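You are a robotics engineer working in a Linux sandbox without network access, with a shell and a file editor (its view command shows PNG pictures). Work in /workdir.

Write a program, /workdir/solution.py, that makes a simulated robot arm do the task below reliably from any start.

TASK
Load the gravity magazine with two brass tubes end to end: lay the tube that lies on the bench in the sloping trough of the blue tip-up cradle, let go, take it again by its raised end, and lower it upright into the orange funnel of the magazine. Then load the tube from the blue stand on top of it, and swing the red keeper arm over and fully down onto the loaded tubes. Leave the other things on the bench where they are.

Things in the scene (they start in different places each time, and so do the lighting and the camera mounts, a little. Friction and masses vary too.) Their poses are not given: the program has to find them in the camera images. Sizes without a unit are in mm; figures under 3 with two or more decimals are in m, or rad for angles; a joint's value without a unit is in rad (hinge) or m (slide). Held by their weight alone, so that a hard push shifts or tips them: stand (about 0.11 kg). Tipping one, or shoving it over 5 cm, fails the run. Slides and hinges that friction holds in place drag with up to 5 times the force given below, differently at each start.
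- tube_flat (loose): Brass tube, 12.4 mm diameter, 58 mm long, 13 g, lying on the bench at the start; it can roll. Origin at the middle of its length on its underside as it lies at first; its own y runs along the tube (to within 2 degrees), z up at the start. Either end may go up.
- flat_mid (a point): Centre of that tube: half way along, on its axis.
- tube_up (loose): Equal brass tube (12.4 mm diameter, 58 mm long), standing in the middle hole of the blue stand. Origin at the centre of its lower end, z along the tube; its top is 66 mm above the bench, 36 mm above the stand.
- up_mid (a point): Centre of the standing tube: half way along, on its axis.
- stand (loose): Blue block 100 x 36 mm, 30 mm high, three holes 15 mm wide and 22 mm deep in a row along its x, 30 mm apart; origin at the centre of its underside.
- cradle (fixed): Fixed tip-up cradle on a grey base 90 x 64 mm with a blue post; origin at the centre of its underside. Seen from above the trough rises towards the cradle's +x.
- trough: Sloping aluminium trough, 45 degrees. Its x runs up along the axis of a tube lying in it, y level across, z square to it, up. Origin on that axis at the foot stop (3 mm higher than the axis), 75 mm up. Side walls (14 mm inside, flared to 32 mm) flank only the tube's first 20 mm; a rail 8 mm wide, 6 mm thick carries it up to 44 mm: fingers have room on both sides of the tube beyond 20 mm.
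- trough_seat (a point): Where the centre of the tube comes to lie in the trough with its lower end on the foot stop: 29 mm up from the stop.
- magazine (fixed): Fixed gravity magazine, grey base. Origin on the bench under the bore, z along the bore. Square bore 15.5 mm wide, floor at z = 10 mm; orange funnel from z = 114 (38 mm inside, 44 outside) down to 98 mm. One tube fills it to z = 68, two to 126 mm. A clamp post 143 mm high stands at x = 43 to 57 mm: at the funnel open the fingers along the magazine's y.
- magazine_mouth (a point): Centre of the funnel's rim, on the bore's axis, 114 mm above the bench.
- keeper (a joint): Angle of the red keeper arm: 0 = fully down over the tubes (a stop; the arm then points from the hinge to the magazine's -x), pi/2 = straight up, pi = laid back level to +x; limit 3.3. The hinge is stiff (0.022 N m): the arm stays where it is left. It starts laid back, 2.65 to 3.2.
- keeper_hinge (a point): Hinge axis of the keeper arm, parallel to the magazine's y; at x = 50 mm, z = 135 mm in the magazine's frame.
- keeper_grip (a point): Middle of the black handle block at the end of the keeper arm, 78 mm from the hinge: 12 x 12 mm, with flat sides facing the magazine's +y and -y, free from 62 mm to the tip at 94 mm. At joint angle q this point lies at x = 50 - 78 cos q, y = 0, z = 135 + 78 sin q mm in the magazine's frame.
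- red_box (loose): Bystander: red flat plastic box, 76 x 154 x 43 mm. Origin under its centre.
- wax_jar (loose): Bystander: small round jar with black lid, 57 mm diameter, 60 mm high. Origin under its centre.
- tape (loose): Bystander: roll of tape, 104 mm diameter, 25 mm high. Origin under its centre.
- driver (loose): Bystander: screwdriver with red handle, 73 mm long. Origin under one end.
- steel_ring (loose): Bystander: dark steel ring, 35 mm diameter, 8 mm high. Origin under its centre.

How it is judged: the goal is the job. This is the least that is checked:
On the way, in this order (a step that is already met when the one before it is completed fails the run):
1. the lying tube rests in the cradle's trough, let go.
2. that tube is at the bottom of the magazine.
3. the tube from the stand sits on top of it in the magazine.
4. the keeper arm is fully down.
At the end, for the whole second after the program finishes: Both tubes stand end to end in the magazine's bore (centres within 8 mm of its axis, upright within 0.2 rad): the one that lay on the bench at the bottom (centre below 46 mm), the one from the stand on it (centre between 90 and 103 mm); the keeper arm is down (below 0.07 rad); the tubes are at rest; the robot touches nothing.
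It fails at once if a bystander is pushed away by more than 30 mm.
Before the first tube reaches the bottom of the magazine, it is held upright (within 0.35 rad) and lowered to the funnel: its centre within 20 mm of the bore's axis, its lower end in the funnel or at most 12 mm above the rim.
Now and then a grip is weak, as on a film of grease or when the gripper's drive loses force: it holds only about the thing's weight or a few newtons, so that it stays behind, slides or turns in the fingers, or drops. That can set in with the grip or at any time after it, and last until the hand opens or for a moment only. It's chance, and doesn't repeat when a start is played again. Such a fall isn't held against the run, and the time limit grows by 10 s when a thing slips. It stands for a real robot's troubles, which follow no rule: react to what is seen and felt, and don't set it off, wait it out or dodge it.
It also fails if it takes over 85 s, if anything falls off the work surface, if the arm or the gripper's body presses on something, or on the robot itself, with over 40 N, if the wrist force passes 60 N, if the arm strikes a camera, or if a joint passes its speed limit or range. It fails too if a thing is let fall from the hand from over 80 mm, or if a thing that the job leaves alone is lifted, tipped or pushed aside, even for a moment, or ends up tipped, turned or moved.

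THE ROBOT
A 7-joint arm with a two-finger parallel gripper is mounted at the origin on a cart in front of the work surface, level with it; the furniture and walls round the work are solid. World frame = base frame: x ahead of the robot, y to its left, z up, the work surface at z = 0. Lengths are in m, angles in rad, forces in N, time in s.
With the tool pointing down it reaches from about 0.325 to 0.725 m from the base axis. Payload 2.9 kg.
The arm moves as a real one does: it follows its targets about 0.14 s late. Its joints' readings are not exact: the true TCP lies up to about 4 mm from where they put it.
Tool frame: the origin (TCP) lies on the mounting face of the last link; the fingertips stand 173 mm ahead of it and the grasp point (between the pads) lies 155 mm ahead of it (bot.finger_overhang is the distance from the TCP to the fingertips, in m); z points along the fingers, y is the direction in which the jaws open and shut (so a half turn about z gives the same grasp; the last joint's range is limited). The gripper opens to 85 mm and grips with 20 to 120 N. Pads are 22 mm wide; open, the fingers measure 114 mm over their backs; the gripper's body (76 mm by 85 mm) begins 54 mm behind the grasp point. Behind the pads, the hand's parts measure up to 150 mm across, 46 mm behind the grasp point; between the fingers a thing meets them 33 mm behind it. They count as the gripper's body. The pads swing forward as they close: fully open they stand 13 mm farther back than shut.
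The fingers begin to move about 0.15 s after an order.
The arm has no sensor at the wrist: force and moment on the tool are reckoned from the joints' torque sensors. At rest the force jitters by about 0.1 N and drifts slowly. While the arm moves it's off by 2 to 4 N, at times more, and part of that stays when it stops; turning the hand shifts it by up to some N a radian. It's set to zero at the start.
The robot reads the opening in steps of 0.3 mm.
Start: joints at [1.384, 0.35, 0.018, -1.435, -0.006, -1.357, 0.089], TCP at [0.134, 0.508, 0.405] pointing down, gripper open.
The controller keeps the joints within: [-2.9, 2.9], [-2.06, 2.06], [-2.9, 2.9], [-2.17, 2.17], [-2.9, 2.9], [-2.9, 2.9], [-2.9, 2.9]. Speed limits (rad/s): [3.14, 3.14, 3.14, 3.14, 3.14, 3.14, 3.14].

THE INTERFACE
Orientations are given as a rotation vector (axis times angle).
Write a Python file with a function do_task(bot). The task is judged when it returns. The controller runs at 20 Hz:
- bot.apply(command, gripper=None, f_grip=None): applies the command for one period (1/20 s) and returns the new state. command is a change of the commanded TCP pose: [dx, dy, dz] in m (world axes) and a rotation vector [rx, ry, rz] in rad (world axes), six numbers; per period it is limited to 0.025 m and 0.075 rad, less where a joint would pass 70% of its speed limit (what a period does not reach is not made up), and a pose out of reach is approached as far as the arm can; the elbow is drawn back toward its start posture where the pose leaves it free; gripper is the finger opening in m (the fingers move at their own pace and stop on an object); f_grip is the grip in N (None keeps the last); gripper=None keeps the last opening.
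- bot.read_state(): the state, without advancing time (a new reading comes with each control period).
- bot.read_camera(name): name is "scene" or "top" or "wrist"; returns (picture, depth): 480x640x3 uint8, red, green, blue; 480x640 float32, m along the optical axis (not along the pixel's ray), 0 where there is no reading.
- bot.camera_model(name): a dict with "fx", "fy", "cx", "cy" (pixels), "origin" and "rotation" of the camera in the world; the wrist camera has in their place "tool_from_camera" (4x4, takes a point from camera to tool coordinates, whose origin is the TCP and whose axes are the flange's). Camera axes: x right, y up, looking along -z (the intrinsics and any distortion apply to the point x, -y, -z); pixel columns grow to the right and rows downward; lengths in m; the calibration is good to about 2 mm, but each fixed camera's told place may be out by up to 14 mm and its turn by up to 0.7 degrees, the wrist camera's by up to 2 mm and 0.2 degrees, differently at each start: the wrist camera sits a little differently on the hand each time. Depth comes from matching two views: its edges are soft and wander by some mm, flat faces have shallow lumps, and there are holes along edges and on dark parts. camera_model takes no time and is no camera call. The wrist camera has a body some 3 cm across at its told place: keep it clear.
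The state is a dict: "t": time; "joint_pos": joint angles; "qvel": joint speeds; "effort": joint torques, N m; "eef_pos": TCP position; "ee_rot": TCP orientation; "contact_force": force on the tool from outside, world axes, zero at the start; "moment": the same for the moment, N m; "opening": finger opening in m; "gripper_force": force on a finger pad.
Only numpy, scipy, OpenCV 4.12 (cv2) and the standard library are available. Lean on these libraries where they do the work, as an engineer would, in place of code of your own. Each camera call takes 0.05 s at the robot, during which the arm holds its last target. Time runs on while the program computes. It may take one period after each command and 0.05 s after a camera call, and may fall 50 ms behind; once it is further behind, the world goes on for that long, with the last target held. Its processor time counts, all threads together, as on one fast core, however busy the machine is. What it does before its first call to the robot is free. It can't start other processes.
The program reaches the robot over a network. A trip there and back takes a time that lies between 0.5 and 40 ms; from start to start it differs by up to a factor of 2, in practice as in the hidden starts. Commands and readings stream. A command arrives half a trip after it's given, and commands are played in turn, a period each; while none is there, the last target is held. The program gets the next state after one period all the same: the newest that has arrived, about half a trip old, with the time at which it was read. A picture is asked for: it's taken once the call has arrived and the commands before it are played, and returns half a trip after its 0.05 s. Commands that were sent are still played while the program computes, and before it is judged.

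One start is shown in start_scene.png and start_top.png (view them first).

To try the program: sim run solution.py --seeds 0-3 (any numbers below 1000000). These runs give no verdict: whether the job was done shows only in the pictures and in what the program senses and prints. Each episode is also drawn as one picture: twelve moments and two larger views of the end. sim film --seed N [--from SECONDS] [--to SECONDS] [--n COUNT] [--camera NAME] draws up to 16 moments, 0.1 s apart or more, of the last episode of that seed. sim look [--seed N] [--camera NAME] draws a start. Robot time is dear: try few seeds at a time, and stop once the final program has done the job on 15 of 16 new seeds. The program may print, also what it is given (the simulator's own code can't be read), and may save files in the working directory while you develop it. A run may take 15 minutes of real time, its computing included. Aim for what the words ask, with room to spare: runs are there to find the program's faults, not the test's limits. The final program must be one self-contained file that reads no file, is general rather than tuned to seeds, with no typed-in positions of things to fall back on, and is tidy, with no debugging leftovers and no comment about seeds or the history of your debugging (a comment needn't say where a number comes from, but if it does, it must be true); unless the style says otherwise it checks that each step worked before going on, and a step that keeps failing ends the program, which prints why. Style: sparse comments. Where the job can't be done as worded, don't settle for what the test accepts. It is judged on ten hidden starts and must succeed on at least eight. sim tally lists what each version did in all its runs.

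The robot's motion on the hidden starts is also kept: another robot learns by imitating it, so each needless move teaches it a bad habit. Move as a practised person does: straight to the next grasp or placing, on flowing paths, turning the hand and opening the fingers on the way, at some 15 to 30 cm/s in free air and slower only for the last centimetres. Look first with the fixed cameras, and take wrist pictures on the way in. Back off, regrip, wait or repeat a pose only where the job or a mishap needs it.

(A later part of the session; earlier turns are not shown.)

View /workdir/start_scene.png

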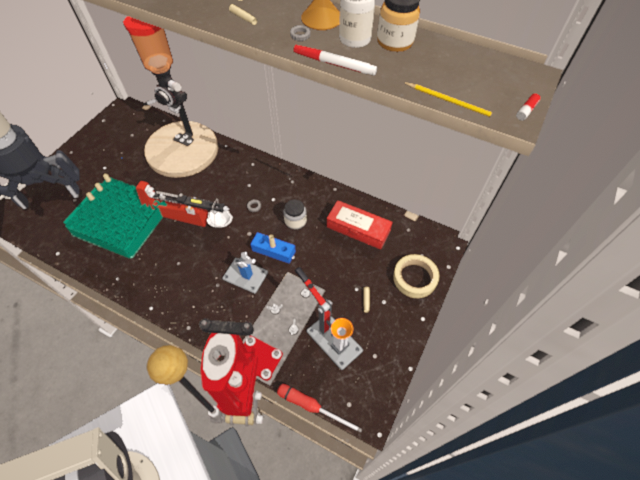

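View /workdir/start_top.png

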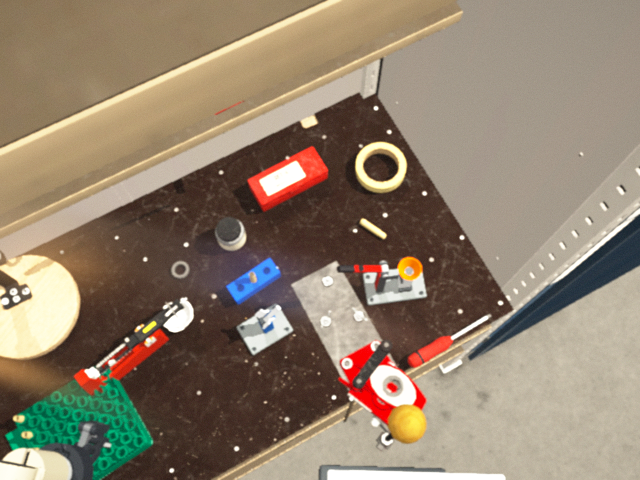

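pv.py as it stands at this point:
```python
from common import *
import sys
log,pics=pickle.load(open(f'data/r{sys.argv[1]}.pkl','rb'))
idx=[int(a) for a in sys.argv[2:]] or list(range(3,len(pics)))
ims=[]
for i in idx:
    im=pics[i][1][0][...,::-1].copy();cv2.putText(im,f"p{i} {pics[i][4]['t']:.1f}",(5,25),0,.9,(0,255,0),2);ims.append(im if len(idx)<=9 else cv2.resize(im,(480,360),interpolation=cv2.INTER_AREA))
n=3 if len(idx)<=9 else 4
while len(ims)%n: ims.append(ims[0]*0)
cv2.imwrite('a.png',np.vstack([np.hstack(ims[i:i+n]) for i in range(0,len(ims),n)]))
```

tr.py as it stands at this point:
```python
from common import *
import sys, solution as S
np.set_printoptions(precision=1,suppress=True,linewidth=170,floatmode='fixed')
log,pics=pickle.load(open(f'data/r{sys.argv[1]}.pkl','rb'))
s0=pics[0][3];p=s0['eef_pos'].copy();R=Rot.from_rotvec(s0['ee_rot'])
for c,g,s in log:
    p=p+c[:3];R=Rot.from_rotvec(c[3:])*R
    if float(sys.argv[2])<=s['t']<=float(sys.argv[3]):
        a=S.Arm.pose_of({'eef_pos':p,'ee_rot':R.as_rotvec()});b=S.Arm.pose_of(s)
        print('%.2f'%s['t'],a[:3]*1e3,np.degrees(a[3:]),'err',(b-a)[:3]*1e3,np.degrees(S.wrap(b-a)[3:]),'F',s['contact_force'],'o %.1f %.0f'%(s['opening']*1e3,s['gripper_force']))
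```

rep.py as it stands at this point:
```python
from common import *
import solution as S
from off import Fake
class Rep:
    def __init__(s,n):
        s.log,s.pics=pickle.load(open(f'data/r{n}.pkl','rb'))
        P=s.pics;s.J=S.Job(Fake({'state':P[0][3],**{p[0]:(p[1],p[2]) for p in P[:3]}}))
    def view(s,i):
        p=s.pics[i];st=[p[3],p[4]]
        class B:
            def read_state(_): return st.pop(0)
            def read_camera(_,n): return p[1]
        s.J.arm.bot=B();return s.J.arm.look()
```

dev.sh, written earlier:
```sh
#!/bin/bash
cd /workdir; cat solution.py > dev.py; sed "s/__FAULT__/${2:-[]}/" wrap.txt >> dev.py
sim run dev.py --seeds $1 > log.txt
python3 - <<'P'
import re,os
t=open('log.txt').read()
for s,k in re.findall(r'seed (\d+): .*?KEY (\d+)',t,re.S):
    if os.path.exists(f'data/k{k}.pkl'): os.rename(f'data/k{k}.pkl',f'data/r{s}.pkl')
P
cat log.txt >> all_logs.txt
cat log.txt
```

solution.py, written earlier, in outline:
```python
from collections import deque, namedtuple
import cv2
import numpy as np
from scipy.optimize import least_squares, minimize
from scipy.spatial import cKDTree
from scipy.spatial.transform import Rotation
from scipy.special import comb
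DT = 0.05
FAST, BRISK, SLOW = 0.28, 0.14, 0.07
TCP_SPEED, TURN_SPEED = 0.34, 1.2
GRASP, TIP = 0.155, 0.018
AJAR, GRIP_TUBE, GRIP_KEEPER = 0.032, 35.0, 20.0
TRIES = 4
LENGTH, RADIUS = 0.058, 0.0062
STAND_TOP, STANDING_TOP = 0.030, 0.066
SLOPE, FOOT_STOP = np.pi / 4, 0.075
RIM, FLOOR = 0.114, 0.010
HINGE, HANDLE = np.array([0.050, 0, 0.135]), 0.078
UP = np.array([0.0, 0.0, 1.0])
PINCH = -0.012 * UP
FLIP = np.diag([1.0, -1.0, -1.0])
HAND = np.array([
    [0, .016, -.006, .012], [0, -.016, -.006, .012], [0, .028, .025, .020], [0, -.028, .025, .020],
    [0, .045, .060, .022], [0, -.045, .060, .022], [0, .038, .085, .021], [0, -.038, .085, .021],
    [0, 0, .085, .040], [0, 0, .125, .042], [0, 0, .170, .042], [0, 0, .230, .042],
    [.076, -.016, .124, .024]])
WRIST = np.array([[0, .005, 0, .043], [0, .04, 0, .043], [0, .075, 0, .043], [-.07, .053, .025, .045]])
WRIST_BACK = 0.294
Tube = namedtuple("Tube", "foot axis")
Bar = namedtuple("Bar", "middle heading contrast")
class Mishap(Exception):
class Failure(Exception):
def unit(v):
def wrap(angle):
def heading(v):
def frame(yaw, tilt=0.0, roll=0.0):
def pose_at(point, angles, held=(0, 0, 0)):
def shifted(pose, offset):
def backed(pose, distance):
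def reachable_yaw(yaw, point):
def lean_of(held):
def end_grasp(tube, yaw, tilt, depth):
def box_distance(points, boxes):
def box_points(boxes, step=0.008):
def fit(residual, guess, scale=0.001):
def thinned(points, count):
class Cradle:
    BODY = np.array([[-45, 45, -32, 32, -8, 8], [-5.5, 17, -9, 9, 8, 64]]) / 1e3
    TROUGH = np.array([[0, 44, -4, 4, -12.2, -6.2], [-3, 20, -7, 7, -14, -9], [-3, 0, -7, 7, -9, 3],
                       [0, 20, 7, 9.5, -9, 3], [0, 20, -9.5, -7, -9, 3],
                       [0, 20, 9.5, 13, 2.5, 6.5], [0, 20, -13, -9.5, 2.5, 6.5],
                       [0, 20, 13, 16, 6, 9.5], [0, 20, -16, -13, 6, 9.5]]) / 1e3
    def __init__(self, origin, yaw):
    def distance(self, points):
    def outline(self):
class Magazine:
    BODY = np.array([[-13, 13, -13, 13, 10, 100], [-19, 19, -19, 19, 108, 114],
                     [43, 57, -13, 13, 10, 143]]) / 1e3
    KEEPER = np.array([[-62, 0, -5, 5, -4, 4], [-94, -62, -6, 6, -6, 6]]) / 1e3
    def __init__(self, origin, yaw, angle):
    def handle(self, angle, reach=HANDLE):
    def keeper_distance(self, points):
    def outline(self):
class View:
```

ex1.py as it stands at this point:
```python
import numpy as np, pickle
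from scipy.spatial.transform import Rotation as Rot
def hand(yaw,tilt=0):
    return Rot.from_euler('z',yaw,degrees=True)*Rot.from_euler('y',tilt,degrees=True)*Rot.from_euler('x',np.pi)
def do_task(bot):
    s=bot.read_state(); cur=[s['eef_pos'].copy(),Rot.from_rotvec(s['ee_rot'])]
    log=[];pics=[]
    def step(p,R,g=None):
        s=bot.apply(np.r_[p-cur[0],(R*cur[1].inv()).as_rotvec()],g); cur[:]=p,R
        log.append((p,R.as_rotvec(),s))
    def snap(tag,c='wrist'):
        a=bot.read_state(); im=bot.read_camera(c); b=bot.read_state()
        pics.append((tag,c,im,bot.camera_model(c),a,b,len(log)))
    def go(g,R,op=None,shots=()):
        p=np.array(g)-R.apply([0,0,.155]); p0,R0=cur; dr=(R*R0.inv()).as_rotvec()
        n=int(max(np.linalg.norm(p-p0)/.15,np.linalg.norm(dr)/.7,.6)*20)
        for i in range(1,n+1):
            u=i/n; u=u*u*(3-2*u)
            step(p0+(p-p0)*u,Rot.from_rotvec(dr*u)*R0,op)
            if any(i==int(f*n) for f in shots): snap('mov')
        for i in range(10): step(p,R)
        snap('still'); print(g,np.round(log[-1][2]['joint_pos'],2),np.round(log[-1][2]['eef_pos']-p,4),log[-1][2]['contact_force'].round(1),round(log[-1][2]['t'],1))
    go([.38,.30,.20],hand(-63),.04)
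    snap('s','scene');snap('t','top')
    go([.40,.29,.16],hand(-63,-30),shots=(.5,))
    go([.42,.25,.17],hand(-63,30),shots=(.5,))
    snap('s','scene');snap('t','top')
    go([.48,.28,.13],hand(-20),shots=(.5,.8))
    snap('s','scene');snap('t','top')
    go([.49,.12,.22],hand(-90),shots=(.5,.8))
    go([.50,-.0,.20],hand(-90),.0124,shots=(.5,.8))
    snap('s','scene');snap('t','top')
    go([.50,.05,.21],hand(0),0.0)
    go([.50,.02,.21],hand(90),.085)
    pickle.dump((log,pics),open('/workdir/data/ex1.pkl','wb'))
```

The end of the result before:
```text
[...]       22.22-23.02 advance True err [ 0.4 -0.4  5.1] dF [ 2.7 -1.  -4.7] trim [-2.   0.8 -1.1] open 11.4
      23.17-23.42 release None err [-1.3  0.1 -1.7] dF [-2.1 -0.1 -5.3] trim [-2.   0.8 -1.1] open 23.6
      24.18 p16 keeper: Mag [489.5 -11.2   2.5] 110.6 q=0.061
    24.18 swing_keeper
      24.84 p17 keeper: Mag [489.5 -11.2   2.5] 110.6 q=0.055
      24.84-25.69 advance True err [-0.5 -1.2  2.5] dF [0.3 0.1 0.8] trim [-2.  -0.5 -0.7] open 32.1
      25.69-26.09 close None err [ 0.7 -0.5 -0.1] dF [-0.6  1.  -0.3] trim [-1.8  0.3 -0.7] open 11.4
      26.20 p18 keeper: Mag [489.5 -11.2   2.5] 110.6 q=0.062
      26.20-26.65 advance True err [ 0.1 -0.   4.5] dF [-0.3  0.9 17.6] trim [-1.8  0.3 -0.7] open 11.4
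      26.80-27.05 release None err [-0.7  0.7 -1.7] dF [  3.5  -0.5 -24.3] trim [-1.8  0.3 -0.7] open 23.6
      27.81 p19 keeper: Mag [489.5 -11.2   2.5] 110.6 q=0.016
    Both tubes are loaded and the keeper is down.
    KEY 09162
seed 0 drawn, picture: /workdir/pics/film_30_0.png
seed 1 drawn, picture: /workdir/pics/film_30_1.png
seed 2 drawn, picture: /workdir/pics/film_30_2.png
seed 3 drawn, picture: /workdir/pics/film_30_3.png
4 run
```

```bash
cd /workdir; python3 pv.py 2; cp a.png b.png; python3 pv.py 1 3 4 5 6 10 15; python3 tr.py 2 4.9 6.1| cut -c1-150;python3 tr.py 1 5.2 6.0| cut -c1-150; sim film --seed 2 --from 5.1 --to 6.6 --n 16 --camera wrist
```

View /workdir/a.png

View /workdir/b.png

```text
4.93 [500.1 175.2 115.8] [85.9 17.3  0.4] err [ 25.5 -23.7 -24.1] [-6.2 -4.0 -0.3] F [ 0.8 -1.8 -3.6] o 10.5 37
4.98 [491.9 183.2 123.7] [88.1 18.7  0.4] err [ 25.4 -22.7 -24.4] [-6.2 -3.9 -0.3] F [-0.9 -1.1 -4.3] o 10.5 37
5.03 [483.6 191.2 131.6] [90.4 20.0  0.4] err [ 25.2 -21.6 -24.5] [-6.2 -3.8 -0.3] F [ 1.3 -1.6 -3.7] o 10.5 37
5.08 [475.2 199.2 139.3] [92.7 21.3  0.4] err [ 24.9 -20.5 -24.2] [-6.1 -3.8 -0.3] F [ 1.8 -1.6 -2.4] o 10.5 37
5.13 [466.8 207.3 146.5] [95.1 22.7  0.4] err [ 24.7 -19.5 -23.6] [-6.2 -3.9 -0.3] F [ 0.7 -0.7 -3.2] o 10.5 37
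5.18 [458.4 215.5 153.0] [97.5 24.1  0.4] err [ 24.8 -19.7 -22.3] [-6.3 -4.0 -0.3] F [ 0.6 -0.8 -4.2] o 10.5 37
5.23 [449.9 223.7 158.6] [100.0  25.6   0.4] err [ 25.1 -20.4 -20.4] [-6.5 -4.1 -0.3] F [ 0.4 -0.2 -3.4] o 10.5 37
5.28 [441.5 231.9 163.1] [102.6  27.2   0.4] err [ 25.2 -20.8 -17.9] [-6.7 -4.3 -0.3] F [ 0.6 -0.7 -3.1] o 10.5 37
5.40 [433.3 240.2 166.3] [105.1  28.8   0.4] err [14.8 -9.3 -9.3] [-4.0 -3.1 -0.3] F [-2.2  1.3 -2.0] o 10.5 37
5.45 [425.2 248.4 168.1] [107.6  30.5   0.4] err [ 18.8 -14.4  -8.2] [-5.2 -3.8 -0.3] F [ 1.6 -2.0 -2.3] o 10.5 37
5.50 [417.6 256.4 168.5] [110.1  32.2   0.4] err [ 22.8 -21.0  -5.9] [-6.4 -4.3 -0.3] F [ 0.6 -1.4 -3.2] o 10.5 37
5.55 [410.5 263.9 167.7] [112.5  33.9   0.4] err [ 25.4 -27.0  -2.1] [-7.3 -4.2 -0.5] F [ 2.1 -4.2 -2.3] o 10.5 37
5.60 [404.1 270.9 165.9] [114.8  35.5   0.4] err [ 25.0 -26.7   1.1] [-7.4 -4.3 -0.5] F [ 1.8 -2.7 -2.3] o 10.5 37
5.65 [398.6 277.1 163.2] [116.9  37.0   0.4] err [ 21.7 -21.4   2.9] [-6.7 -4.5 -0.4] F [-0.1  1.2 -3.3] o 10.5 37
5.70 [394.0 282.4 159.9] [118.8  38.3   0.4] err [ 17.1 -15.9   6.2] [-5.9 -4.4 -0.5] F [-0.1 -1.2 -1.9] o 10.5 37
5.75 [390.4 286.5 156.1] [120.6  39.6   0.4] err [ 13.2 -10.5   9.7] [-5.3 -4.3 -0.6] F [-1.1  0.9 -0.7] o 10.5 37
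5.80 [387.8 289.5 152.0] [122.2  40.8   0.4] err [10.8 -9.6 12.2] [-5.0 -3.9 -0.6] F [ 1.1 -2.4 -1.4] o 10.5 37
5.96 [386.3 291.2 148.1] [123.5  41.8   0.4] err [1.3 0.5 7.6] [-1.7 -1.8 -0.4] F [-0.9 -1.4 -3.1] o 10.5 37
6.01 [385.9 291.8 144.5] [124.6  42.5   0.4] err [ 1.9  0.5 10.1] [-2.3 -2.0 -0.5] F [-0.9 -0.4 -1.6] o 10.5 37
6.06 [386.5 291.3 141.5] [125.4  43.1   0.4] err [ 1.4  0.9 10.5] [-2.4 -2.0 -0.6] F [-1.4  0.4 -0.9] o 10.5 37
5.22 [467.6 220.4 147.6] [91.2 22.8  0.7] err [ 25.2 -21.2 -21.6] [-6.0 -3.3 -0.3] F [2.9 3.5 0.5] o 10.5 36
5.27 [458.5 228.4 153.7] [93.5 24.1  0.7] err [ 25.5 -20.7 -20.4] [-6.2 -3.4 -0.3] F [2.3 3.7 0.0] o 10.5 36
5.32 [449.5 236.5 159.0] [95.9 25.5  0.6] err [ 25.8 -20.5 -18.8] [-6.3 -3.5 -0.3] F [2.5 3.7 1.3] o 10.5 36
5.37 [440.6 244.6 163.3] [98.4 27.0  0.6] err [ 25.8 -20.6 -16.7] [-6.4 -3.7 -0.3] F [2.3 3.2 1.4] o 10.5 36
5.47 [431.9 252.7 166.4] [100.8  28.5   0.6] err [15.5 -9.5 -9.6] [-4.0 -2.8 -0.3] F [-0.7  6.8  0.6] o 10.5 36
5.53 [423.7 260.9 168.2] [103.3  30.1   0.5] err [ 18.8 -13.6  -8.6] [-5.0 -3.5 -0.3] F [3.1 4.0 0.6] o 10.5 36
5.58 [416.1 268.8 168.6] [105.7  31.8   0.5] err [ 22.1 -19.7  -6.2] [-6.1 -3.9 -0.3] F [2.7 4.1 1.0] o 10.5 36
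5.62 [409.3 276.4 167.5] [108.1  33.5   0.5] err [ 24.2 -25.3  -2.3] [-6.9 -4.0 -0.4] F [2.0 2.5 1.1] o 10.5 36
5.67 [403.5 283.3 165.2] [110.3  35.3   0.5] err [ 23.4 -25.3   1.4] [-7.0 -4.2 -0.5] F [3.2 4.2 1.7] o 10.5 36
5.72 [398.8 289.4 161.8] [112.4  37.0   0.4] err [ 19.4 -20.3   4.6] [-6.4 -4.6 -0.5] F [1.1 6.0 1.6] o 10.5 36
5.78 [395.1 294.5 157.6] [114.3  38.6   0.4] err [ 14.8 -14.5   8.9] [-5.7 -4.7 -0.7] F [2.1 4.7 2.5] o 10.5 36
5.83 [392.5 298.7 153.0] [116.0  40.1   0.4] err [10.1 -9.1 11.2] [-5.0 -4.7 -0.7] F [-0.0  7.3  1.5] o 10.5 36
5.88 [390.8 301.6 148.2] [117.5  41.4   0.4] err [ 7.9 -7.9 13.0] [-4.7 -4.4 -0.7] F [1.6 5.2 1.9] o 10.5 36
5.92 [390.0 303.4 143.5] [118.8  42.6   0.4] err [ 4.8 -5.4 14.0] [-4.1 -3.9 -0.6] F [0.5 7.0 2.3] o 10.5 36
picture: /workdir/pics/part_0_2.png
```

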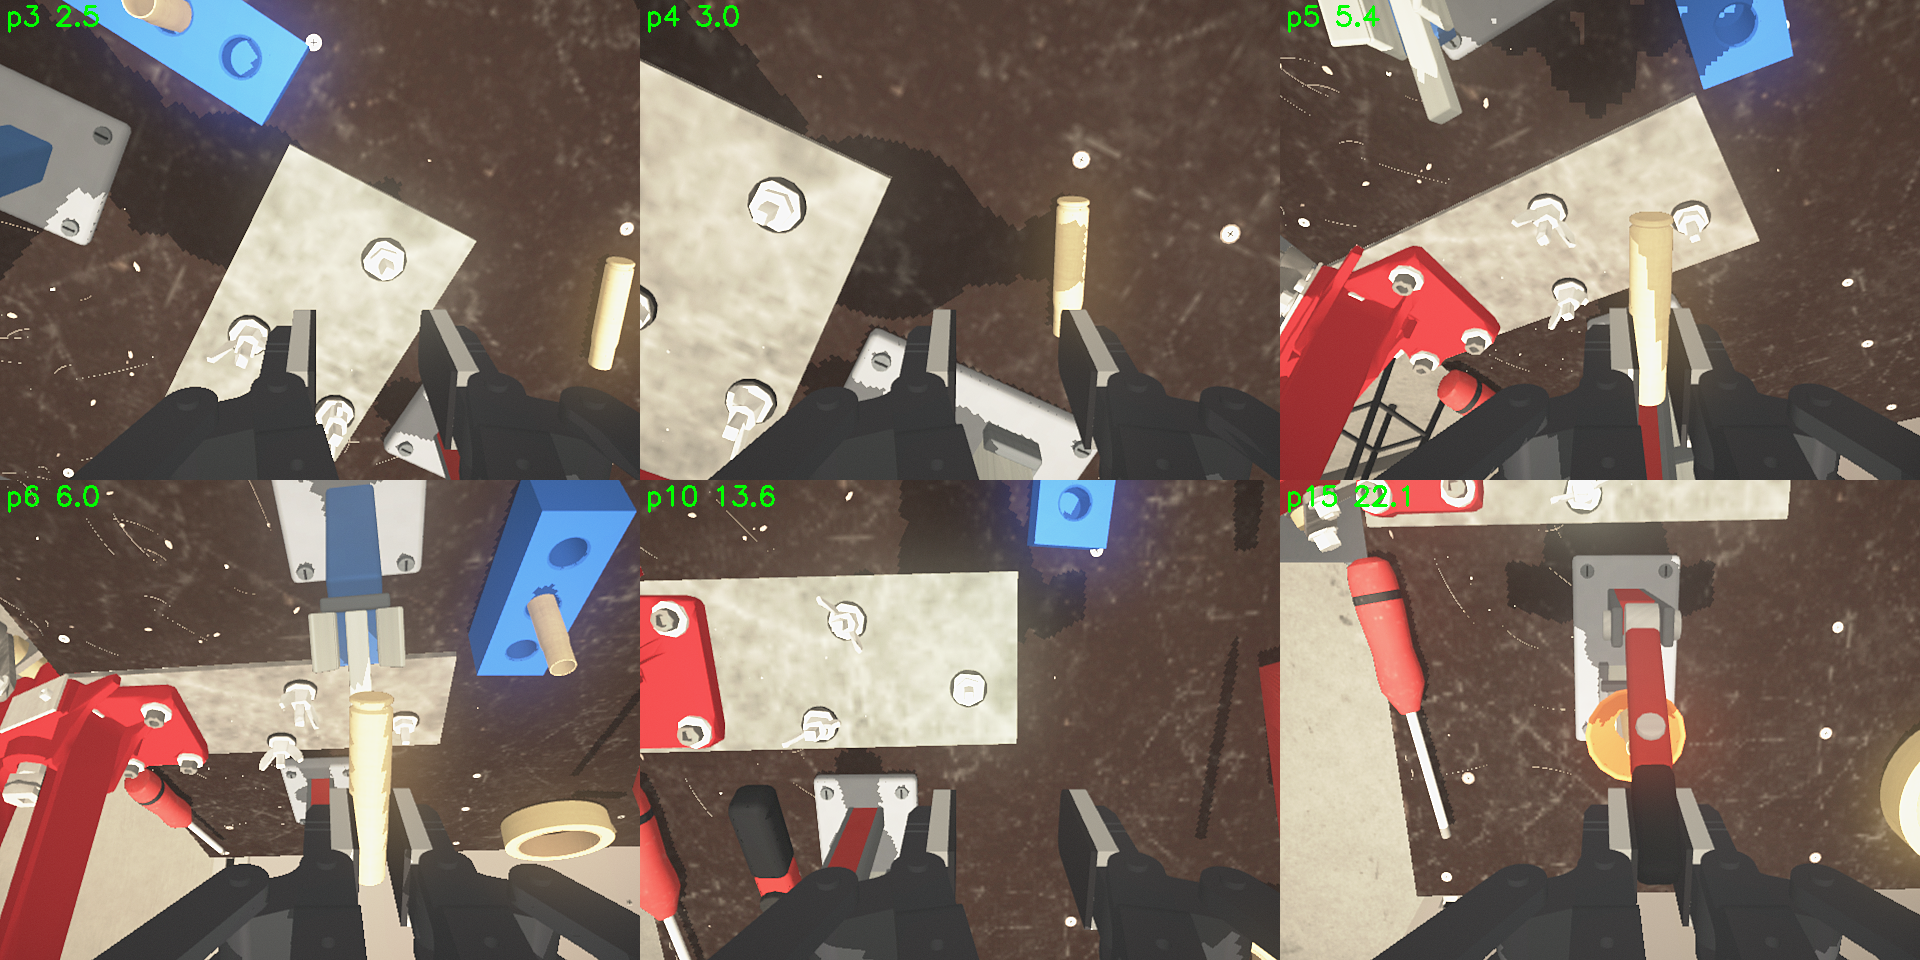

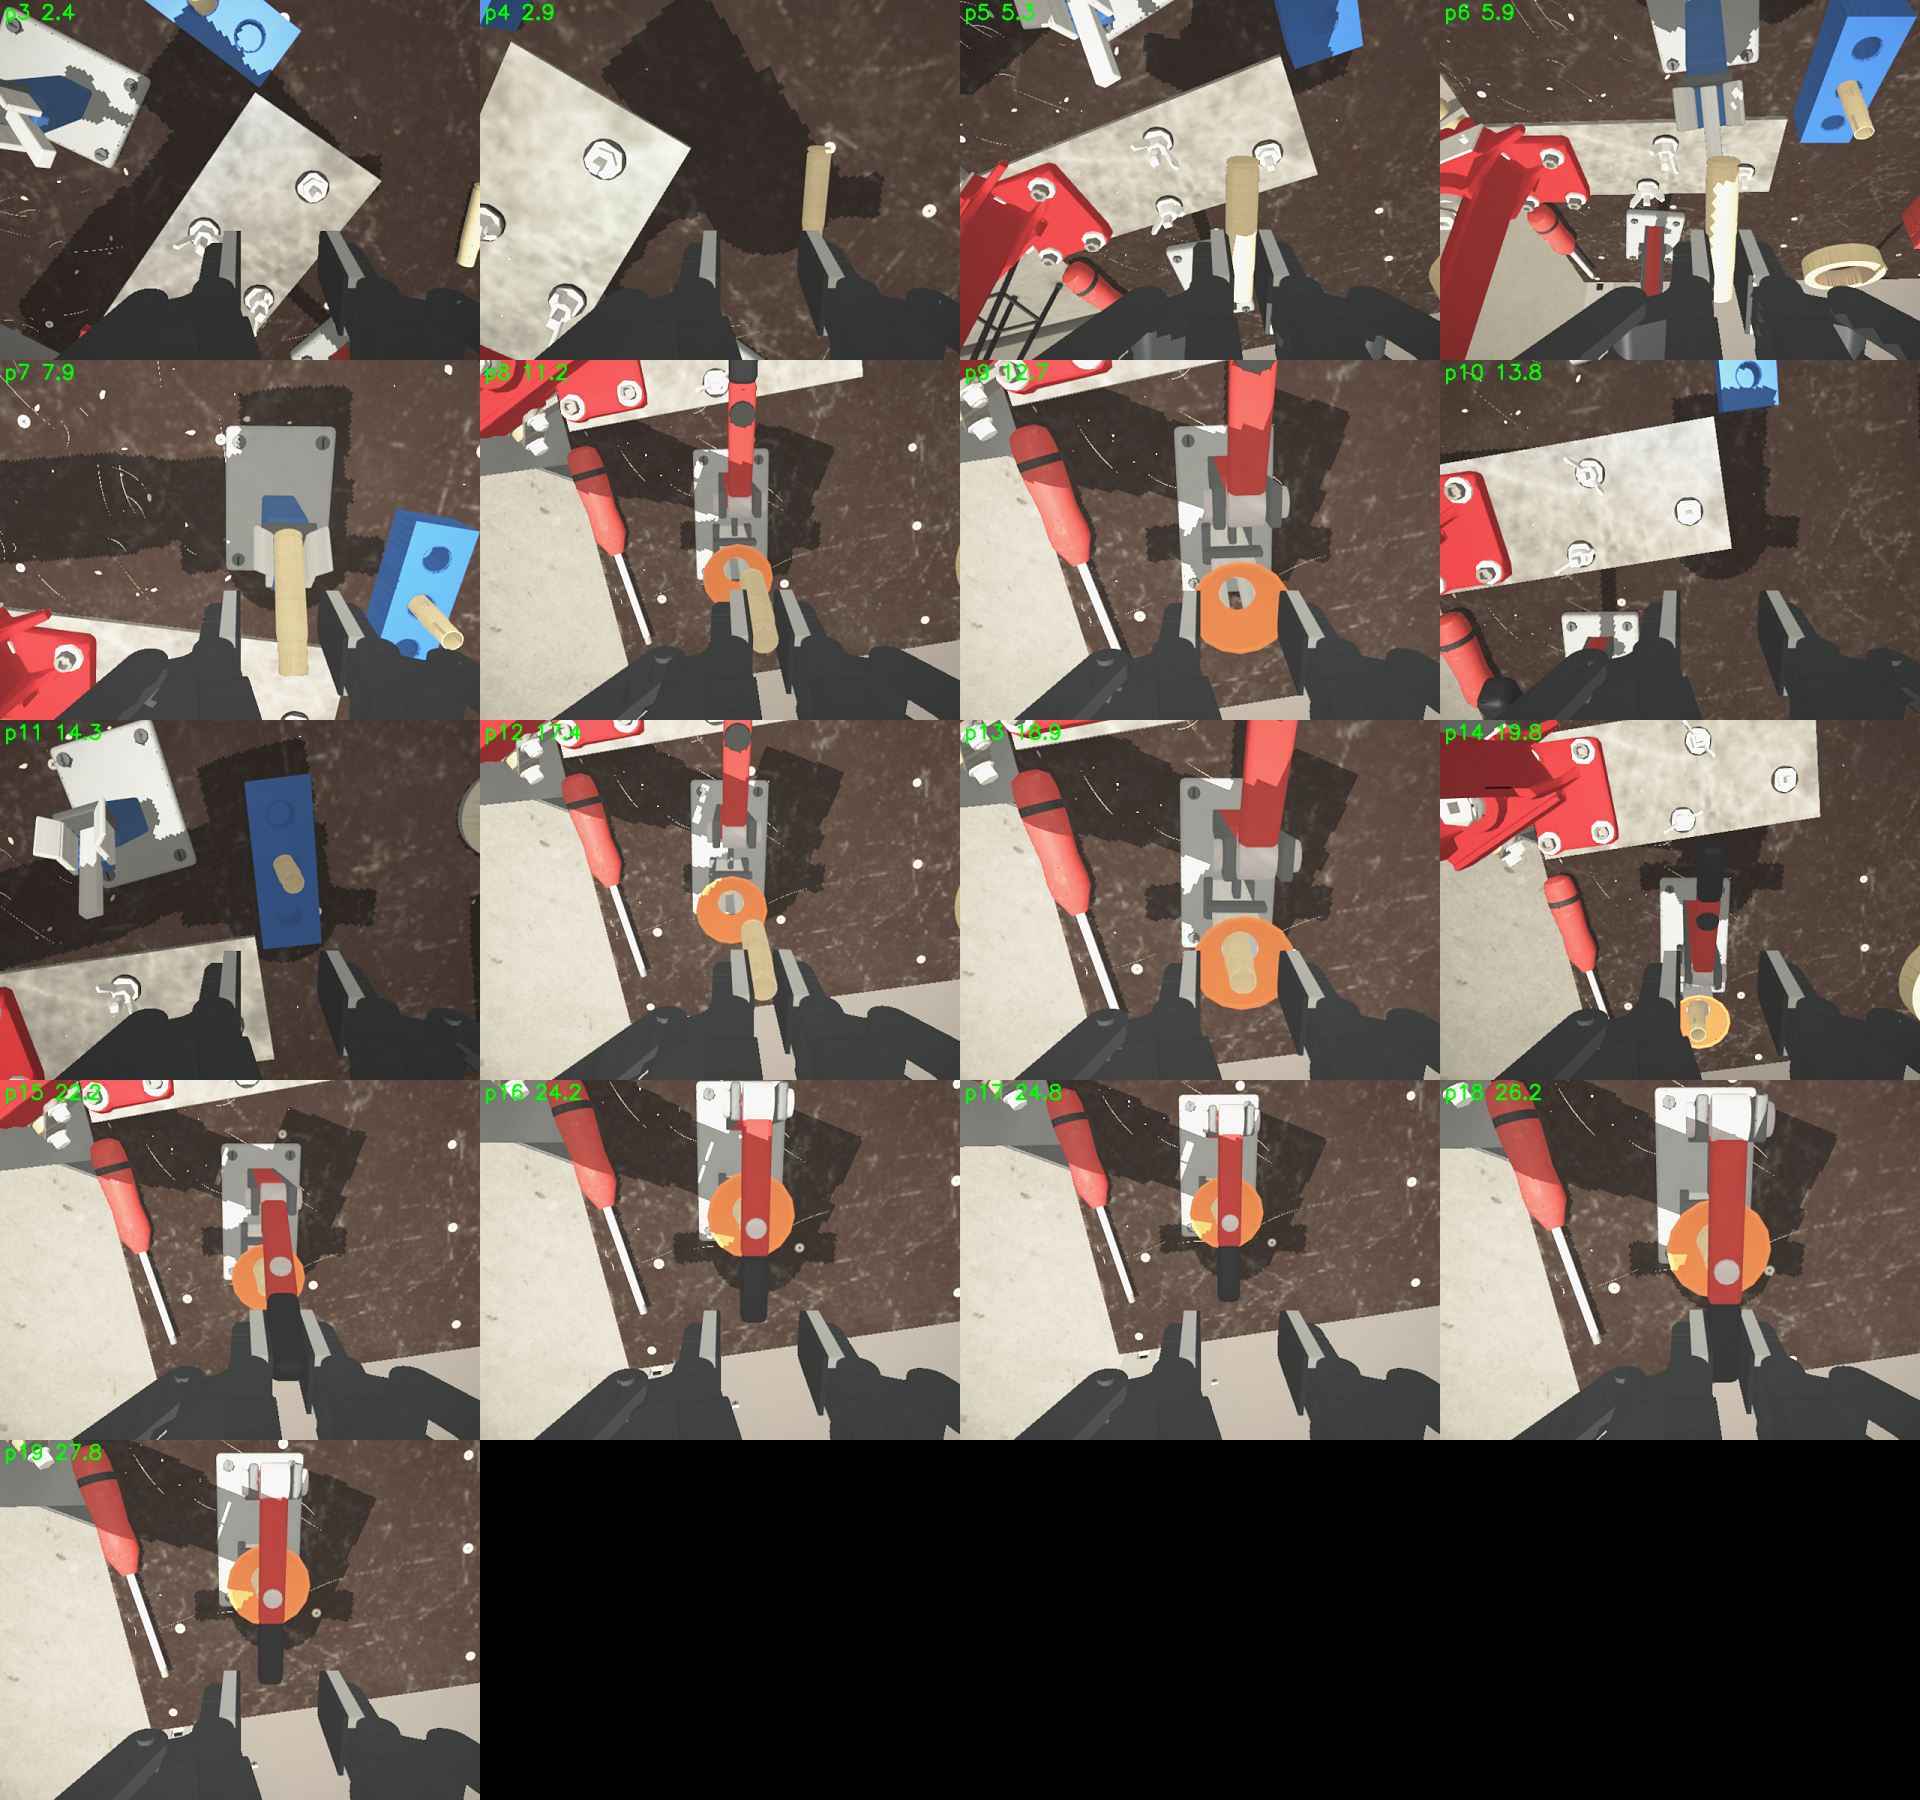

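```bash
cd /workdir; mv data/r2.pkl data/r3.pkl; sed -i "s/re.findall(r'seed (\\\\d+): .\*?KEY (\\\\d+)',t,re.S)/re.findall(r'seed (\\\\d+): (?:(?!\\\\nseed ).)*?KEY (\\\\d+)',t,re.S)/" dev.sh; grep findall dev.sh; python3 tr.py 0 21.3 24.1 | awk 'NR%2'| cut -c1-150; python3 tr.py 0 26.7 27.8 | cut -c1-150; python3 - <<'E'
from rep import *
import solution as S
L=[[0,.0328,.2278],[0,.0328,.2119],[0,-.0285,.2119],[0,-.0285,.1927],[0,-.0263,.1927],[0,-.0263,.0697],[0,0,.0697]];sg=(1,1,1,-1,1,-1,1)
def fk(q):
    R=Rot.identity();p=np.zeros(3);out=[]
    for i in range(7):
        R=R*Rot.from_euler('zy'[i%2],sg[i]*q[i]);p=p+R.apply(L[i]);out.append((p,R))
    return out
log,pics=pickle.load(open('data/r0.pkl','rb'))
for t in (3.9,6.8,9.2,12.3,15.4,24):
    s=min(log,key=lambda l:abs(l[2]['t']-t))[2];o=fk(s['joint_pos']);print(t,s['joint_pos'].round(2),s['eef_pos'].round(3),'elbow',o[2][0].round(3),'wr',o[4][0].round(3))
print(np.ptp([l[2]['joint_pos'] for l in log],axis=0),np.min([l[2]['joint_pos'] for l in log],0),np.max([l[2]['joint_pos'] for l in log],0))
# upper-arm shape in its own frame
log,pics=pickle.load(open('data/ex1.pkl','rb'));A=[]
for p in pics:
  if p[1]!='wrist':
    v=S.View(p[2],p[3],Rot.from_rotvec(p[3]['rotation']).as_matrix(),p[3]['origin']);v.level();W=v.points[v.solid&(v.z>.2)]
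    q=p[5]['joint_pos'];R=Rot.from_euler('ZY',q[:2]);D=R.inv().apply(W-[0,0,.2278]);A.append(D[(abs(D[:,0])<.1)&(abs(D[:,1])<.16)])
A=np.vstack(A)
for z in np.arange(0,.5,.04):
    k=abs(A[:,2]-z)<.02
    if k.sum()>20: print(round(z,2),k.sum(),np.percentile(A[k,0],[1,99]),np.percentile(A[k,1],[1,99]))
E
sim film --seed 2 --from 14.8 --to 15.9 --n 4
```

```text
for s,k in re.findall(r'seed (\d+): (?:(?!\nseed ).)*?KEY (\d+)',t,re.S):
21.33 [494.5 120.4 144.4] [97.6 -0.2  0.4] err [ 2.5 -0.8  0.6] [ 0.2  0.1 -0.5] F [-4.5  1.1  0.5] o 11.4 26
21.43 [494.6 120.4 144.6] [97.6 -0.2  0.4] err [ 2.5 -0.8  0.4] [ 0.2  0.1 -0.5] F [-3.4  0.9  0.6] o 11.4 26
21.53 [494.6 119.9 148.0] [97.6 -0.2  0.4] err [ 2.4 -0.3 -3.0] [ 0.2  0.0 -0.5] F [-2.8  1.5  0.4] o 11.4 26
21.63 [494.9 117.5 158.0] [97.6 -0.2  0.4] err [  1.8   2.0 -12.7] [ 0.4  0.0 -0.5] F [ 1.8  2.4 -1.8] o 11.4 26
21.73 [495.7 112.3 172.6] [97.6 -0.2  0.4] err [  1.0   6.9 -23.2] [ 0.5  0.0 -0.2] F [ 4.7  3.8 -7.4] o 11.4 25
21.83 [496.8 103.9 187.0] [97.6 -0.2  0.4] err [  0.1  13.0 -25.8] [ 0.6 -0.0 -0.2] F [ 3.9  5.1 -5.6] o 11.4 25
21.93 [498.3  92.7 199.3] [97.6 -0.2  0.4] err [ -0.6  18.9 -24.3] [ 0.6 -0.1 -0.1] F [ 2.3  6.1 -4.2] o 11.4 26
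22.03 [500.1  79.2 208.9] [97.6 -0.2  0.4] err [ -1.3  24.3 -21.0] [ 0.7 -0.3 -0.1] F [ 0.4  8.8 -3.2] o 11.4 27
22.13 [502.2  63.9 215.4] [97.6 -0.2  0.4] err [ -1.9  29.1 -16.5] [ 0.8 -0.4 -0.1] F [-1.1 10.6 -1.1] o 11.4 28
22.23 [504.4  47.6 218.5] [97.6 -0.2  0.4] err [ -2.3  33.0 -11.0] [ 0.8 -0.5 -0.1] F [-4.3 13.7  5.3] o 11.4 29
22.33 [506.6  31.1 218.2] [97.6 -0.2  0.4] err [-2.5 35.1 -4.5] [ 0.7 -0.6 -0.2] F [-6.2 14.5 13.7] o 11.4 31
22.43 [508.8  15.0 214.2] [97.6 -0.2  0.4] err [-2.3 33.9  2.6] [ 0.6 -0.5 -0.2] F [-6.1 12.6 17.9] o 11.4 33
22.53 [510.8   0.1 206.9] [97.6 -0.2  0.4] err [-1.9 29.5  9.7] [ 0.4 -0.3 -0.4] F [-4.1  7.7 13.9] o 11.4 35
22.63 [512.6 -13.0 196.7] [97.6 -0.2  0.4] err [-1.2 25.1 16.0] [ 0.2 -0.2 -0.4] F [-5.0  4.8 10.9] o 11.4 37
22.73 [514.0 -23.4 184.3] [97.6 -0.2  0.4] err [-0.4 19.2 20.5] [ 0.1  0.0 -0.4] F [-5.0  0.9 12.9] o 11.4 38
22.89 [515.0 -30.6 172.2] [97.6 -0.2  0.4] err [ 1.3  6.5 16.6] [ 0.0  0.0 -0.5] F [-3.2  1.3 10.3] o 11.4 37
22.99 [515.6 -34.6 162.7] [97.6 -0.2  0.4] err [ 1.7  3.4 17.3] [ 0.0  0.1 -0.6] F [-3.3 -1.7  9.2] o 11.4 37
23.09 [515.9 -37.1 155.4] [97.6 -0.2  0.4] err [ 2.1 -0.1 14.9] [-0.0  0.2 -0.6] F [-2.0 -3.5  8.8] o 11.4 37
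23.19 [516.3 -39.2 148.7] [97.6 -0.2  0.4] err [ 2.3 -1.8 13.4] [-0.0  0.3 -0.6] F [-3.0 -2.0  7.1] o 11.4 37
23.29 [516.6 -41.3 142.1] [97.6 -0.2  0.4] err [ 2.3 -2.3 12.9] [-0.0  0.3 -0.6] F [-2.5 -1.3  7.0] o 11.4 37
23.39 [517.0 -43.3 135.9] [97.6 -0.2  0.4] err [ 2.2 -2.2 12.2] [-0.0  0.2 -0.6] F [-2.4 -0.9  6.2] o 11.4 37
23.49 [517.2 -44.6 131.8] [97.6 -0.2  0.4] err [ 2.2 -2.2  9.8] [-0.1  0.1 -0.6] F [-1.7  2.2  6.1] o 11.4 37
23.59 [517.2 -45.0 130.4] [97.6 -0.2  0.4] err [ 2.2 -2.4  5.9] [-0.1  0.1 -0.5] F [-0.8 -0.1  5.7] o 11.4 37
23.69 [517.2 -45.1 130.3] [97.6 -0.2  0.4] err [ 2.2 -2.6  2.9] [-0.1  0.1 -0.5] F [-1.5 -1.1  6.1] o 11.4 37
23.79 [517.2 -45.1 130.3] [97.6 -0.2  0.4] err [ 2.3 -2.6  1.7] [-0.1  0.1 -0.5] F [-0.6 -3.7  6.0] o 11.4 37
23.89 [517.5 -46.7 130.8] [97.4 -0.2  0.3] err [ 2.0 -1.0  0.9] [ 0.1  0.1 -0.4] F [-0.7 -3.1  5.8] o 11.4 37
23.99 [517.5 -46.7 130.8] [97.4 -0.2  0.3] err [ 1.0 -0.8  0.0] [ 0.1  0.0 -0.3] F [-3.9 -0.5 -0.2] o 16.2 0
24.09 [517.5 -46.7 131.0] [97.4 -0.2  0.3] err [ 0.2 -0.7 -0.7] [ 0.1 -0.0 -0.1] F [-2.7 -0.8 -0.2] o 30.7 0
26.72 [516.2 -38.3 145.4] [97.5 -0.1  0.4] err [ 2.5 -2.7  0.8] [-0.0  0.1 -0.6] F [-4.1 -0.5 -0.7] o 11.4 26
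26.77 [516.2 -38.3 145.4] [97.5 -0.1  0.4] err [ 2.5 -2.7  0.8] [-0.0  0.1 -0.6] F [-3.9 -0.8 -0.2] o 11.4 26
26.88 [516.2 -38.3 145.3] [97.5 -0.1  0.4] err [ 2.5 -2.7  0.9] [-0.0  0.1 -0.6] F [-4.0 -1.1 -0.2] o 11.4 26
26.93 [516.2 -38.4 145.0] [97.5 -0.1  0.4] err [ 2.5 -2.6  1.3] [-0.0  0.1 -0.6] F [-4.5 -1.4  0.1] o 11.4 26
26.98 [516.3 -38.7 144.0] [97.5 -0.1  0.4] err [ 2.4 -2.4  2.1] [-0.0  0.1 -0.6] F [-4.7 -0.9  0.1] o 11.4 26
27.02 [516.4 -39.0 142.6] [97.5 -0.1  0.4] err [ 2.3 -2.0  3.5] [-0.1  0.1 -0.6] F [-3.3 -1.3  0.8] o 11.4 26
27.07 [516.5 -39.5 140.8] [97.5 -0.1  0.4] err [ 2.1 -1.5  4.8] [-0.1  0.1 -0.5] F [-1.9 -1.4  2.1] o 11.4 26
27.12 [516.6 -39.9 139.1] [97.5 -0.1  0.4] err [ 1.9 -1.1  5.8] [-0.1  0.1 -0.5] F [-2.0 -1.1  4.4] o 11.4 27
27.18 [516.7 -40.3 137.8] [97.5 -0.1  0.4] err [ 1.9 -0.8  5.7] [-0.1  0.1 -0.5] F [-2.0 -1.1  4.8] o 11.4 27
27.23 [516.8 -40.5 137.1] [97.5 -0.1  0.4] err [ 1.8 -0.7  4.7] [-0.1  0.1 -0.5] F [-2.0 -0.1  4.6] o 11.4 27
27.27 [516.8 -40.5 136.9] [97.5 -0.1  0.4] err [ 1.9 -0.6  4.4] [ 0.0  0.1 -0.5] F [-3.8  0.1 14.0] o 11.4 28
27.32 [516.8 -40.5 136.8] [97.5 -0.1  0.4] err [ 1.9 -0.6  4.2] [ 0.0  0.1 -0.4] F [-3.7  0.3 17.6] o 11.4 28
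27.38 [516.8 -40.5 136.8] [97.5 -0.1  0.4] err [ 1.9 -0.6  4.2] [ 0.0  0.1 -0.4] F [-3.9 -0.2 18.5] o 11.4 29
27.43 [516.8 -40.5 136.8] [97.5 -0.1  0.4] err [ 2.0 -0.6  4.1] [ 0.1  0.1 -0.4] F [-4.3  0.2 18.9] o 11.4 29
27.48 [517.0 -40.6 140.1] [97.4 -0.2  0.3] err [ 1.9 -0.5  0.8] [ 0.2  0.1 -0.4] F [-4.9  0.4 19.3] o 11.4 29
27.52 [517.0 -40.6 140.2] [97.4 -0.2  0.3] err [ 1.9 -0.5  0.7] [ 0.2  0.1 -0.4] F [-4.7  0.2 19.2] o 11.4 29
27.57 [517.0 -40.6 140.2] [97.4 -0.2  0.3] err [ 1.9 -0.5  0.7] [ 0.2  0.1 -0.4] F [-4.7  0.2 19.3] o 11.4 29
27.62 [517.0 -40.6 140.2] [97.4 -0.2  0.3] err [ 1.6 -0.3 -0.9] [ 0.2  0.1 -0.3] F [-3.8 -0.4 -1.5] o 16.2 0
27.68 [517.0 -40.6 140.2] [97.4 -0.2  0.3] err [ 1.0  0.1 -1.2] [ 0.1  0.0 -0.2] F [-4.0 -0.0 -0.7] o 23.6 0
27.73 [517.0 -40.6 140.4] [97.4 -0.2  0.3] err [ 0.8  0.2 -1.6] [ 0.2  0.0 -0.2] F [-3.9 -0.2 -1.4] o 30.7 0
27.77 [517.1 -40.7 141.4] [97.4 -0.2  0.3] err [ 0.5  0.3 -2.3] [ 0.1 -0.0 -0.2] F [-4.2 -0.3 -1.1] o 32.1 0
3.9 [ 0.21  0.78 -0.01 -1.37  0.01 -0.99 -1.21] [0.617 0.083 0.181] elbow [0.283 0.098 0.529] wr [0.612 0.109 0.32 ]
6.8 [ 1.11  0.66 -0.12 -1.65 -0.63 -1.3  -0.77] [0.367 0.376 0.233] elbow [0.082 0.248 0.563] wr [0.295 0.463 0.318]
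9.2 [ 0.05  0.59  0.24 -1.6   0.65 -1.28 -2.14] [0.489 0.17  0.227] elbow [0.239 0.049 0.577] wr [0.543 0.105 0.341]
12.3 [ 0.1   0.43 -0.03 -1.63  0.01 -1.09 -1.58] [ 0.515 -0.007  0.296] elbow [0.17  0.054 0.614] wr [0.514 0.02  0.435]
15.4 [ 0.55  0.66  0.09 -1.44 -0.07 -1.04 -1.05] [0.514 0.308 0.227] elbow [0.202 0.169 0.562] wr [0.498 0.329 0.366]
24 [ 0.02  0.45 -0.04 -1.62  0.03 -1.07 -1.73] [ 0.519 -0.048  0.286] elbow [0.183 0.041 0.61 ] wr [ 0.52  -0.022  0.425]
[1.3827 0.4981 0.3795 0.3807 1.2872 0.4552 2.2279] [-0.0006  0.2841 -0.1368 -1.7059 -0.6339 -1.4444 -2.1373] [ 1.3821  0.7822  0.2427 -1.3253  0.6533 -0.9891  0.0906]
0.0 534 [-0.0128  0.054 ] [-0.0985  0.0433]
0.04 6499 [-0.0435  0.0468] [-0.0989  0.0479]
0.08 13318 [-0.0262  0.0214] [-0.0973  0.0369]
0.12 268 [-0.0238  0.0959] [-0.1594  0.0368]
0.16 2685 [-0.024   0.0982] [-0.1545  0.0277]
0.2 2905 [-0.0183  0.0365] [0.0092 0.0284]
0.24 2800 [-0.011   0.0366] [0.0095 0.0281]
0.28 2748 [-0.0029  0.039 ] [0.0113 0.0655]
0.32 1004 [0.0104 0.0306] [0.017  0.0409]
0.36 105 [0.0166 0.0269] [0.0207 0.0249]
0.4 5904 [0.0042 0.0991] [-0.0411 -0.0053]
0.44 22056 [-0.0224  0.0986] [-0.0407  0.1323]
0.48 12851 [-0.016   0.0454] [-0.0033  0.1364]
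picture: /workdir/pics/part_1_2.png
```

View /workdir/pics/part_1_2.png

```bash
cd /workdir; sim film --seed 2 --from 14.8 --to 15.9 --n 4 --camera top; python3 - <<'E'
from rep import *
d=load(0);out=[]
P=[]
for c in('scene','top'):
    sh,m=d[c];v=S.View(sh,m,Rot.from_rotvec(m['rotation']).as_matrix(),m['origin']);v.level();W=v.points[v.solid&(v.z>.27)&(v.z<.4)];W=W[np.hypot(W[:,0]-.22,W[:,1]-.04)<.07];print(np.percentile(W,[1,50,99],axis=0))
E
```

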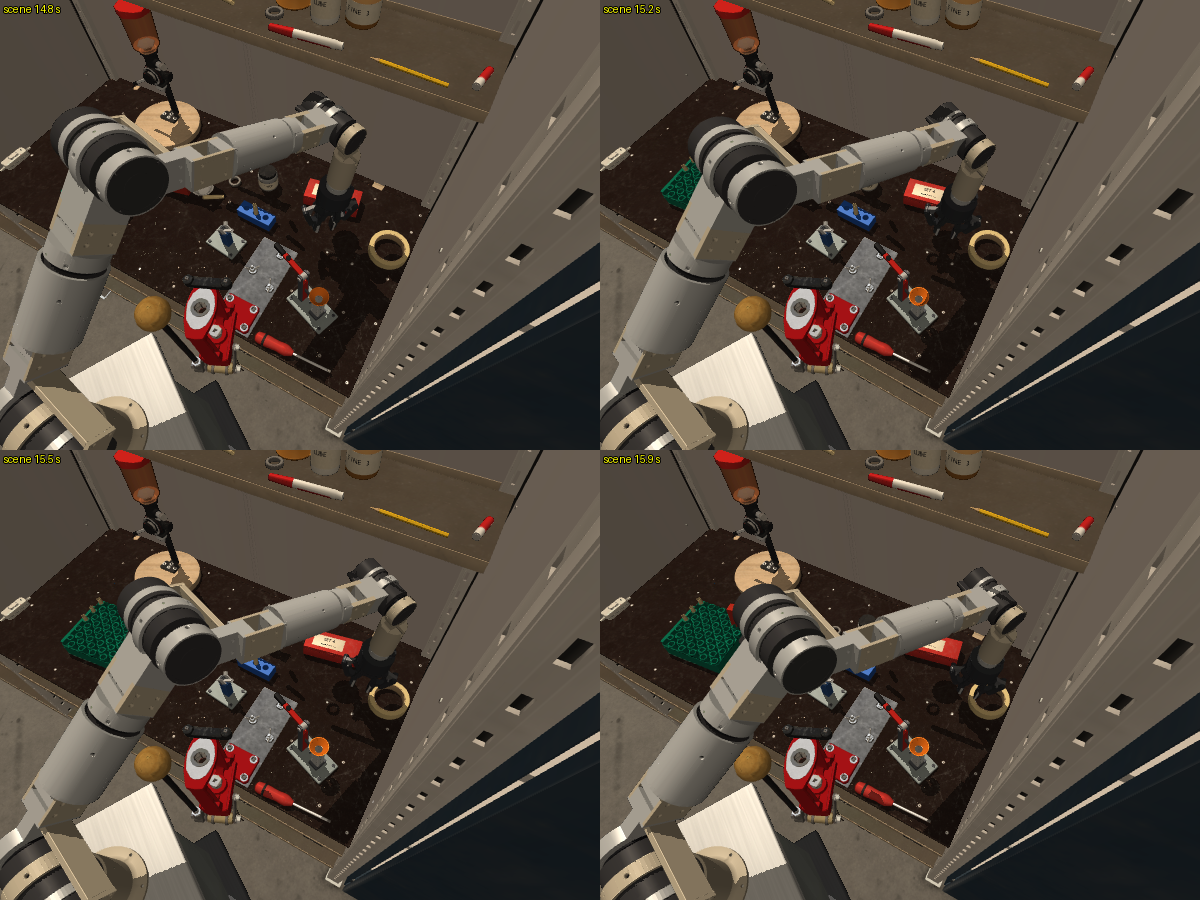

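```text
picture: /workdir/pics/part_2_2.png
[[0.1959 0.0154 0.3099]
 [0.2151 0.0312 0.3258]
 [0.2336 0.0518 0.3319]]
[[0.2061 0.034  0.3167]
 [0.2232 0.0525 0.3281]
 [0.2441 0.0719 0.3354]]
```

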